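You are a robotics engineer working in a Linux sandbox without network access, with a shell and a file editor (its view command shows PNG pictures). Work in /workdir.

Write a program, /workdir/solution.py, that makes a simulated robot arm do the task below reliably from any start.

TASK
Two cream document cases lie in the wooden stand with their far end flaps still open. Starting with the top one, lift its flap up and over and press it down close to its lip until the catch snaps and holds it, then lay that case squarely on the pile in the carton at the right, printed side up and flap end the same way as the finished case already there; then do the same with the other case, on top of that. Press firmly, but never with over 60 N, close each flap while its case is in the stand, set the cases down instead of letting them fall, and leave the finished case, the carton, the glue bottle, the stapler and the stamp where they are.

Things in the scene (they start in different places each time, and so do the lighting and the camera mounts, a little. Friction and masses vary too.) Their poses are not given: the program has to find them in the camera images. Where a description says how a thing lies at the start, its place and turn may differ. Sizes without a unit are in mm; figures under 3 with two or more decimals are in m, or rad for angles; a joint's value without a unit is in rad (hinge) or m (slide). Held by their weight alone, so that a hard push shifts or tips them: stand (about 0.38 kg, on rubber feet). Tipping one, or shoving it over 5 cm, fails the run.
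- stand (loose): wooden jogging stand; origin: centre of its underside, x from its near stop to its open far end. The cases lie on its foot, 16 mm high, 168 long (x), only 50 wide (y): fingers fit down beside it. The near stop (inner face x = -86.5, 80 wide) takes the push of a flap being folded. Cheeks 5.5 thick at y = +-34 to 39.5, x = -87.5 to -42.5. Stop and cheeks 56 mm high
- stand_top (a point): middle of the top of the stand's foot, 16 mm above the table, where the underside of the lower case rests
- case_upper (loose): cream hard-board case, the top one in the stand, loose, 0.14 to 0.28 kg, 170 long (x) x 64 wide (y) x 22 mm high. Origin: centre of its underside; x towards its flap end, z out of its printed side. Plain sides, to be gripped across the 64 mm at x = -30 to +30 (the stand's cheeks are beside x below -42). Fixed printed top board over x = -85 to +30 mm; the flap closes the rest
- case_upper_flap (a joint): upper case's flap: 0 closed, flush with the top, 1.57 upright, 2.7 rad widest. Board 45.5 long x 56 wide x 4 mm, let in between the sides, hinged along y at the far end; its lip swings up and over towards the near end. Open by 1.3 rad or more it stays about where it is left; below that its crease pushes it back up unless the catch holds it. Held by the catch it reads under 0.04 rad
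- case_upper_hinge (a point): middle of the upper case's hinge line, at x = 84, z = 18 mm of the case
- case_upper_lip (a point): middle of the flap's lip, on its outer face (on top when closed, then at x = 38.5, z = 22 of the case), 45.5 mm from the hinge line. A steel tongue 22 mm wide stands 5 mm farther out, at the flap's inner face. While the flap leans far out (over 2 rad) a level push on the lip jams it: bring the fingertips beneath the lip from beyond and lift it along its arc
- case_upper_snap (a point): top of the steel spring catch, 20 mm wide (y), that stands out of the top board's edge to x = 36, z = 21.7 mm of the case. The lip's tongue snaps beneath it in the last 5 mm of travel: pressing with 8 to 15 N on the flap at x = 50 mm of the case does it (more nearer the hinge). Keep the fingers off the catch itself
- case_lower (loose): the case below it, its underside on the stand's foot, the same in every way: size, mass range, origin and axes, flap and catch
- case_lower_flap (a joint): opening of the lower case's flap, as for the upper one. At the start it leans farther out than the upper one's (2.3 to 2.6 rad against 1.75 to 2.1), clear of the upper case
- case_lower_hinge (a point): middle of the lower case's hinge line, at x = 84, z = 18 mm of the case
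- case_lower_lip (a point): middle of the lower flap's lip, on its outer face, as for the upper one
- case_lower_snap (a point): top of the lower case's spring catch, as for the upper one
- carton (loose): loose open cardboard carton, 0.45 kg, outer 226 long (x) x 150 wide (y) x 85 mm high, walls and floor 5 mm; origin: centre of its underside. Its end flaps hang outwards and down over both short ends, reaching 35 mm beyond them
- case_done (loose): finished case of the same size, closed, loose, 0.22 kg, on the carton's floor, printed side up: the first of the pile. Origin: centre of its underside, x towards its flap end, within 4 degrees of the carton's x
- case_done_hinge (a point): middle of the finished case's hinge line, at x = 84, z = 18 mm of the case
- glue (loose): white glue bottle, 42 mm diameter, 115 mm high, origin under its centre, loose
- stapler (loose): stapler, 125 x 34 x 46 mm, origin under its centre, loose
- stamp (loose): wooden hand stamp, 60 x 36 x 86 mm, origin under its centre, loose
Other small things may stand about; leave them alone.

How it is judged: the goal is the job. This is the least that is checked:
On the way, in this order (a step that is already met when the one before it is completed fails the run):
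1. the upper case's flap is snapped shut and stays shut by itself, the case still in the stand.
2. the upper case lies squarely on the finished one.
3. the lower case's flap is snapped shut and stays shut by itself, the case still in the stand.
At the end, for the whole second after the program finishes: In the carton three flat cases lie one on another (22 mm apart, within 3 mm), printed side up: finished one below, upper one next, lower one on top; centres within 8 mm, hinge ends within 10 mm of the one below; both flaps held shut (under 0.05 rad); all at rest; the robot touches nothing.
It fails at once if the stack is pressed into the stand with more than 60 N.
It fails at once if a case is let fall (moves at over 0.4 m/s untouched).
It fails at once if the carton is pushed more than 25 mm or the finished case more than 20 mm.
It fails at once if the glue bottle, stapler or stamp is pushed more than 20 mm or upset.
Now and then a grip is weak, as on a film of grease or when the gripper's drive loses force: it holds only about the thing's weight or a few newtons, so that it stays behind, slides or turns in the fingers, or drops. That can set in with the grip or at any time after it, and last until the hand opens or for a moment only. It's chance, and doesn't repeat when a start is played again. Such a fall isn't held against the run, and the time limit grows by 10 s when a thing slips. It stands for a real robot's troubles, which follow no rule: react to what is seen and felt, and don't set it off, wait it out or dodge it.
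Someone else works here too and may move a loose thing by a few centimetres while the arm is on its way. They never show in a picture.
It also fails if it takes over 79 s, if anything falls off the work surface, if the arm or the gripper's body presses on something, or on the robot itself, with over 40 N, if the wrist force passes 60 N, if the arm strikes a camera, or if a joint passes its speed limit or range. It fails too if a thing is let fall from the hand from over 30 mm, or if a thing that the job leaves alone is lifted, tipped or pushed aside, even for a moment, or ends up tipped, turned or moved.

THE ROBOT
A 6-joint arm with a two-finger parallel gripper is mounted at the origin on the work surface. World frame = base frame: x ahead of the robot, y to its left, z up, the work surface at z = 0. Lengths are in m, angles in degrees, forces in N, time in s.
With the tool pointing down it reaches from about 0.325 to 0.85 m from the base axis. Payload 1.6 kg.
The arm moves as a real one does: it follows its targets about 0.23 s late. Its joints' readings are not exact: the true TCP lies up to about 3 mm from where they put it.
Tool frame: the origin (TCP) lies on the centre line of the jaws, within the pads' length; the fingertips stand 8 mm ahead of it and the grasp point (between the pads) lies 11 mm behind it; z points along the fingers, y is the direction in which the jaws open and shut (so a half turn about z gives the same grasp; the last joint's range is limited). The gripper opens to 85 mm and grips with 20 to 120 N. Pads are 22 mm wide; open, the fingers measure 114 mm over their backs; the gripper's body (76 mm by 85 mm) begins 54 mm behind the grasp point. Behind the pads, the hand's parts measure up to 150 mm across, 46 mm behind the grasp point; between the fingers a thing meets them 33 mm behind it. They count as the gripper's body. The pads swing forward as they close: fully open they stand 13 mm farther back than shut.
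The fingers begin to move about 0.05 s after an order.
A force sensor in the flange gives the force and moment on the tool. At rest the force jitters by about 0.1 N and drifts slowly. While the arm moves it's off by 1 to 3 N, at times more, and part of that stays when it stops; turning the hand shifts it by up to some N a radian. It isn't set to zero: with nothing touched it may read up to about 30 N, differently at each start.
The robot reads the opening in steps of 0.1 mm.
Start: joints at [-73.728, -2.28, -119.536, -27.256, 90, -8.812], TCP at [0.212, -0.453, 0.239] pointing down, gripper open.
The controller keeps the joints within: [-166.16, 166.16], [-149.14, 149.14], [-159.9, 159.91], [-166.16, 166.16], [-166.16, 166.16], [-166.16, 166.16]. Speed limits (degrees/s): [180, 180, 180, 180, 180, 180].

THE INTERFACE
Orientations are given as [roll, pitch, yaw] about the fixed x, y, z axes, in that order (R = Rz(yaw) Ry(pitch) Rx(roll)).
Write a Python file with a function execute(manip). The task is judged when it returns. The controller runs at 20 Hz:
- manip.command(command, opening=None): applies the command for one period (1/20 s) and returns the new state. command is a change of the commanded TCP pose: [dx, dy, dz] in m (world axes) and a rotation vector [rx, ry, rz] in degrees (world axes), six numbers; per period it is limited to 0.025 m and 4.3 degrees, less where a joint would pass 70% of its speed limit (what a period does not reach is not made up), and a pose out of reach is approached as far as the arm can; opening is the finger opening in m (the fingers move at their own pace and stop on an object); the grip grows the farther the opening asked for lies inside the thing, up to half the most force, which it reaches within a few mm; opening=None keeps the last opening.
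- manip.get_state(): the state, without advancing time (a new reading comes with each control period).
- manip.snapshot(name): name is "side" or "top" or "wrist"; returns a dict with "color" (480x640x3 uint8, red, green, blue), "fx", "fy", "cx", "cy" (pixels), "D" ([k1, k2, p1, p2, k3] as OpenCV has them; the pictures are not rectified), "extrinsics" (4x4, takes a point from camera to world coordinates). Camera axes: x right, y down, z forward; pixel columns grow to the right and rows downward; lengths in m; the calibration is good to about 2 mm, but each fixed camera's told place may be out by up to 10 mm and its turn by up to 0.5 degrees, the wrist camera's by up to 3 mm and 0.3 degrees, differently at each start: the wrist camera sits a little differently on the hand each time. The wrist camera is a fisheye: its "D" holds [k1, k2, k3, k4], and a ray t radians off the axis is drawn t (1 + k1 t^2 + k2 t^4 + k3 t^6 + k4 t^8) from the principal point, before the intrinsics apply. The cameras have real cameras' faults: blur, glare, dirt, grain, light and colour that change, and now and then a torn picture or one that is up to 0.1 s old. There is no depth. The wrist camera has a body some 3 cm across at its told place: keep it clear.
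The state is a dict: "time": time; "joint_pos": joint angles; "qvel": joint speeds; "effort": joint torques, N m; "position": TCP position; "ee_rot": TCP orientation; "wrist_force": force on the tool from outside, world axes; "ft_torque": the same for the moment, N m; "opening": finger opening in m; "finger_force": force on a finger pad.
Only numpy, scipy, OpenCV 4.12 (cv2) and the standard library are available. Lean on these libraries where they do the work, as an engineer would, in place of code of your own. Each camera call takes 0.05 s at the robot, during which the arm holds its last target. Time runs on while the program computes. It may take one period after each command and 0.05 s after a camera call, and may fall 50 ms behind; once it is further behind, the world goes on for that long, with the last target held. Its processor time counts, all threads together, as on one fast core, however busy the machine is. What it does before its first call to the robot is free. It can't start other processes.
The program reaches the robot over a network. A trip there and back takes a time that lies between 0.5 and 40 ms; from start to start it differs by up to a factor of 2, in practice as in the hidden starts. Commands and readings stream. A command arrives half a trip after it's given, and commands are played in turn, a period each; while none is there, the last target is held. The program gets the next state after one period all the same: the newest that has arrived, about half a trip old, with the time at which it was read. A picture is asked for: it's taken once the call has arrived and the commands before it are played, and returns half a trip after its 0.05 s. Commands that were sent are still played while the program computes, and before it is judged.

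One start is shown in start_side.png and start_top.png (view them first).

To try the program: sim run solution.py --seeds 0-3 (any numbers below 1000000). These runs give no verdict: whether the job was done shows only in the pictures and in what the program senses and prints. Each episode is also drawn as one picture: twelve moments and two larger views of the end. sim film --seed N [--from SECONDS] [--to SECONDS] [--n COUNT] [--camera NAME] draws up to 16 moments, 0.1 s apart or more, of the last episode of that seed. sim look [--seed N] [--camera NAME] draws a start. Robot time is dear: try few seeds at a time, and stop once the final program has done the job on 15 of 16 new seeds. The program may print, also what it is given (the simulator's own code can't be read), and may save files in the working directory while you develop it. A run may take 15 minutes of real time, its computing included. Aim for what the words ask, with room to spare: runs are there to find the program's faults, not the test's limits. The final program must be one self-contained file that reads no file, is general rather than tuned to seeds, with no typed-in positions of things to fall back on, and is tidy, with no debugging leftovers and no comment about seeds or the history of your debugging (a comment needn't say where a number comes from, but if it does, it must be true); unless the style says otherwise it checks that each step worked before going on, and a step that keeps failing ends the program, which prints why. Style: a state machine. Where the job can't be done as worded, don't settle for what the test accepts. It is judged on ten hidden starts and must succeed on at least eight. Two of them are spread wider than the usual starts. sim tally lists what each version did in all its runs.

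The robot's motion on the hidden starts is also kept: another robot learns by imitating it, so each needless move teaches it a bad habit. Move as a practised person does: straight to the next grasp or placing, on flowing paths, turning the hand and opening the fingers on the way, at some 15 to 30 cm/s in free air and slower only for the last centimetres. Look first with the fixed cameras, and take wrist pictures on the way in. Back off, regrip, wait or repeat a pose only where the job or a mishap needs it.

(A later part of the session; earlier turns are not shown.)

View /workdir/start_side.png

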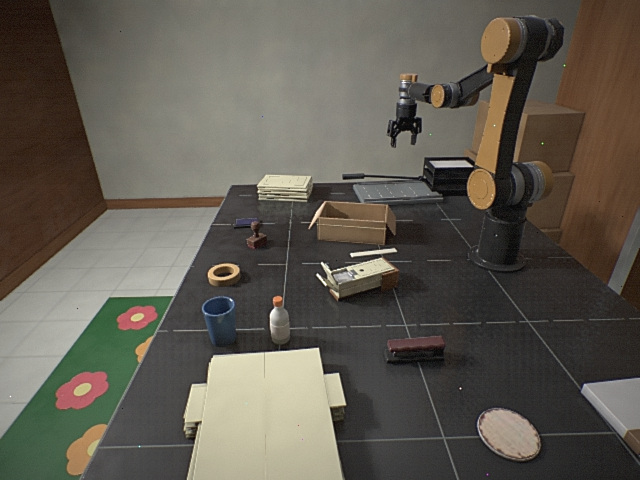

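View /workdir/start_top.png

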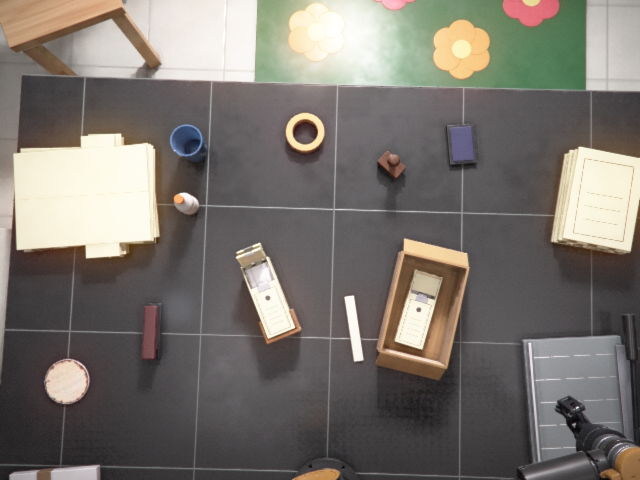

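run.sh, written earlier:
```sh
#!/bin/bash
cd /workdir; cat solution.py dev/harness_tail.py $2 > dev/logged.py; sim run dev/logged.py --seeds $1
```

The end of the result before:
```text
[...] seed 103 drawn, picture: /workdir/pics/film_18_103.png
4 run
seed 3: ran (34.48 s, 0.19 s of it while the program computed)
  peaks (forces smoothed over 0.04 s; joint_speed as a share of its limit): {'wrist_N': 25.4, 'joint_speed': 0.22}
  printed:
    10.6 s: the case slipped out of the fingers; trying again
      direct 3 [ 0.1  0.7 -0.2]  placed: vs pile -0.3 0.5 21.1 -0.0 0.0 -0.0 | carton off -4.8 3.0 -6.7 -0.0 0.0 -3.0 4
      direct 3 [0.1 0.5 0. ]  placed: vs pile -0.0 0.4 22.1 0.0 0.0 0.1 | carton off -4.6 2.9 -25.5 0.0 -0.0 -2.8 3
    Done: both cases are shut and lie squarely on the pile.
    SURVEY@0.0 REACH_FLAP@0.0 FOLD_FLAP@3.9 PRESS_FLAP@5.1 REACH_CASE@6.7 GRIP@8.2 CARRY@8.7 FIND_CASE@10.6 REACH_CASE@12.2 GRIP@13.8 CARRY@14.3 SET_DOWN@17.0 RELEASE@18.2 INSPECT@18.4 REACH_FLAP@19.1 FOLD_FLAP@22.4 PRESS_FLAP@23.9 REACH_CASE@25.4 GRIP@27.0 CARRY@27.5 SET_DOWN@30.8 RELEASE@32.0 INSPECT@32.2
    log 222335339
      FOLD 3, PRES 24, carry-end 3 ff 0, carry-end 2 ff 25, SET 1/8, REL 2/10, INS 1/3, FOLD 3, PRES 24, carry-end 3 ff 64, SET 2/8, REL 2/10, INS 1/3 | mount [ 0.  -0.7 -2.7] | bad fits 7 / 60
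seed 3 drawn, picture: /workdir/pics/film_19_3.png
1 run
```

```bash
cd /workdir; cat > dev/mkdrop.sh <<'E'
#!/bin/bash
# usage: mkdrop.sh seed 'spec' ; spec = {placed: (ref, dist)}
cat > /workdir/dev/dropx.py <<X
_SPEC=$2
_D={0:0,1:0}
def _hook(m,c,o):
    j=m.job;k=j.placed
    if m.st=='CARRY' and _D[k]==0 and k in _SPEC:
        p=j.arm.state['position'];ref,d=_SPEC[k]
        if (np.linalg.norm(p[:2]-j.stand[:2,3])>d) if ref=='s' else (np.linalg.norm(p[:2]-j.pile.pose[:2,3])<d): _D[k]=1
    if 0<_D[k]<5:
        _D[k]+=1;o=0.066 if _D[k]<4 else 0.056
    return c,o
_sp=Job.spot_loose_case
def _sp2(self,v):
    r=_sp(self,v);print('  spot',r and (_f(relative(self.carton,r.pose)),round(r.support,2),self.knuckle_room(r.pose,SHALLOW_GRIP)));return r
Job.spot_loose_case=_sp2
X
/workdir/dev/run.sh $1 dev/dropx.py | grep -v "FOLD [0-9]"
E
chmod +x dev/mkdrop.sh; dev/mkdrop.sh 100 "{0:('s',0.012),1:('p',0.2)}"; dev/mkdrop.sh 101 "{0:('p',0.05),1:('p',0.13)}"; dev/mkdrop.sh 102 "{0:('p',0.09),1:('p',0.07)}"
```

```text
seed 100: ran (45.95 s, 0.38 s of it while the program computed)
  peaks (forces smoothed over 0.04 s; joint_speed as a share of its limit): {'wrist_N': 29.01, 'joint_speed': 0.23}
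  printed:
    10.2 s: the case slipped out of the fingers; trying again
      spot ('-63.3 334.2 0.1 -0.2 -0.1 -19.8', np.float64(0.88), array([0.9355, 0.9355]))
      direct 2 [ 0.4  0.5 -0.1]  placed: vs pile 0.4 0.5 22.1 -0.0 -0.0 -0.1 | carton off -5.9 -0.6 -6.6 -0.0 0.0 -3.0 2
      jump t=21.3 REACH_FLAP w=0.1 1.9 -10.8 0.7 0.0 -0.0 0.8
    30.0 s: the case slipped out of the fingers; trying again
      spot ('-10.4 138.5 -0.8 0.0 -0.1 3.7', np.float64(0.92), array([ 0.9355    , -0.00193342]))
    33.3 s: the hand met something; trying again
      spot ('-10.1 138.1 -0.6 0.0 -0.2 3.7', np.float64(0.92), array([ 0.9355    , -0.00227833]))
    36.6 s: the hand met something; trying again
      spot ('-10.4 138.1 -1.2 0.1 0.0 3.7', np.float64(0.92), array([ 0.9355    , -0.00228269]))
      jump t=41.2 CARRY w=1.0 -0.4 -5.6 -1.1 0.0 -0.0 -0.4
      direct 4 [ 0.5 -2.3 -0.3]  placed: vs pile 0.6 0.4 22.6 -0.0 0.0 0.0 | carton off -6.1 -0.0 -25.4 0.0 0.0 -2.8 3
    Done: both cases are shut and lie squarely on the pile.
    SURVEY@0.0 REACH_FLAP@0.0 FOLD_FLAP@4.1 PRESS_FLAP@5.3 REACH_CASE@6.9 GRIP@8.5 CARRY@9.0 FIND_CASE@10.2 REACH_CASE@11.6 GRIP@13.3 CARRY@13.8 SET_DOWN@17.1 RELEASE@18.2 INSPECT@18.4 REACH_FLAP@19.2 FOLD_FLAP@22.5 PRESS_FLAP@24.1 REACH_CASE@25.6 GRIP@27.2 CARRY@27.7 FIND_CASE@30.0 REACH_CASE@31.5 FIND_CASE@33.3 REACH_CASE@34.8 FIND_CASE@36.6 REACH_CASE@38.0 GRIP@39.6 CARRY@40.1 SET_DOWN@42.3 RELEASE@43.5 INSPECT@43.7
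    log 222436403
seed 100 drawn, picture: /workdir/pics/film_20_100.png
1 run
seed 101: ran (44.31 s, 2.63 s of it while the program computed)
  peaks (forces smoothed over 0.04 s; joint_speed as a share of its limit): {'wrist_N': 23.71, 'joint_speed': 0.19}
  printed:
    12.0 s: the case slipped out of the fingers; trying again
      spot ('-2.6 -9.9 26.6 0.1 -0.1 -0.8', np.float64(0.9), array([ 0.01524954, -0.00470345]))
      direct 2 [ 0.   0.3 -0.1]  placed: vs pile -0.0 0.2 23.1 -0.0 0.0 -0.0 | carton off -3.5 4.7 -2.1 -0.0 -0.0 1.3 3
    30.1 s: the case slipped out of the fingers; trying again
      spot None
      spot None
    33.2 s: the case is nowhere to be seen printed side up; trying again
      spot None
      spot None
    36.3 s: the case is nowhere to be seen printed side up; trying again
      spot None
      spot None
    39.4 s: the case is nowhere to be seen printed side up; trying again
      spot None
      spot None
    Stopped at the lower case: the case is nowhere to be seen printed side up, 4 times.
    SURVEY@0.0 REACH_FLAP@0.0 FOLD_FLAP@4.4 PRESS_FLAP@5.6 REACH_CASE@7.3 GRIP@8.7 CARRY@9.2 FIND_CASE@12.0 REACH_CASE@13.4 GRIP@14.8 CARRY@15.2 SET_DOWN@17.0 RELEASE@18.1 INSPECT@18.2 REACH_FLAP@19.0 FOLD_FLAP@22.4 PRESS_FLAP@23.9 REACH_CASE@25.4 GRIP@27.0 CARRY@27.5 FIND_CASE@30.1 FIND_CASE@33.2 FIND_CASE@36.3 FIND_CASE@39.4
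    log 222546739
seed 101 drawn, picture: /workdir/pics/film_21_101.png
1 run
seed 102: ran (47.99 s, 0.57 s of it while the program computed)
  peaks (forces smoothed over 0.04 s; joint_speed as a share of its limit): {'wrist_N': 31.87, 'joint_speed': 0.21}
  printed:
    11.7 s: the case slipped out of the fingers; trying again
      spot ('-4.1 22.2 25.0 -0.0 0.3 -3.5', np.float64(0.92), array([-0.01764888,  0.02697159]))
    15.0 s: the hand met something; trying again
      spot ('-2.6 21.9 25.3 0.0 0.2 -4.0', np.float64(0.92), array([-0.01720215,  0.02652283]))
    18.3 s: the hand met something; trying again
      spot ('-1.9 21.5 25.3 0.0 0.2 -4.3', np.float64(0.91), array([-0.01696337,  0.02612775]))
    21.5 s: the hand met something; trying again
      spot ('-0.7 21.0 25.7 -0.0 0.2 -4.7', np.float64(0.94), array([-0.01672986,  0.02539791]))
      direct 2 [-0.   0.1 -0.1]  placed: vs pile -0.0 0.1 22.2 -0.0 0.0 -0.1 | carton off -1.8 -4.8 -4.7 -0.0 0.0 3.0 2
    39.7 s: the case slipped out of the fingers; trying again
      spot ('-2.2 8.8 48.1 0.1 -0.1 2.2', np.float64(0.92), array([0.9355, 0.9355]))
      direct 5 [ 0.5 -0.   0.1]  placed: vs pile 0.4 0.0 22.4 0.0 0.0 0.0 | carton off 0.4 -4.9 -25.5 0.0 -0.0 2.6 4
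    Done: both cases are shut and lie squarely on the pile.
    SURVEY@0.0 REACH_FLAP@0.0 FOLD_FLAP@4.3 PRESS_FLAP@5.5 REACH_CASE@7.1 GRIP@8.6 CARRY@9.1 FIND_CASE@11.7 REACH_CASE@13.1 FIND_CASE@15.0 REACH_CASE@16.4 FIND_CASE@18.3 REACH_CASE@19.7 FIND_CASE@21.5 REACH_CASE@22.9 GRIP@24.3 CARRY@24.8 SET_DOWN@26.6 RELEASE@27.8 INSPECT@27.9 REACH_FLAP@28.7 FOLD_FLAP@31.9 PRESS_FLAP@33.4 REACH_CASE@34.9 GRIP@36.4 CARRY@36.9 FIND_CASE@39.7 REACH_CASE@41.1 GRIP@42.4 CARRY@42.9 SET_DOWN@44.4 RELEASE@45.5 INSPECT@45.7
    log 222651958
seed 102 drawn, picture: /workdir/pics/film_22_102.png
1 run
```

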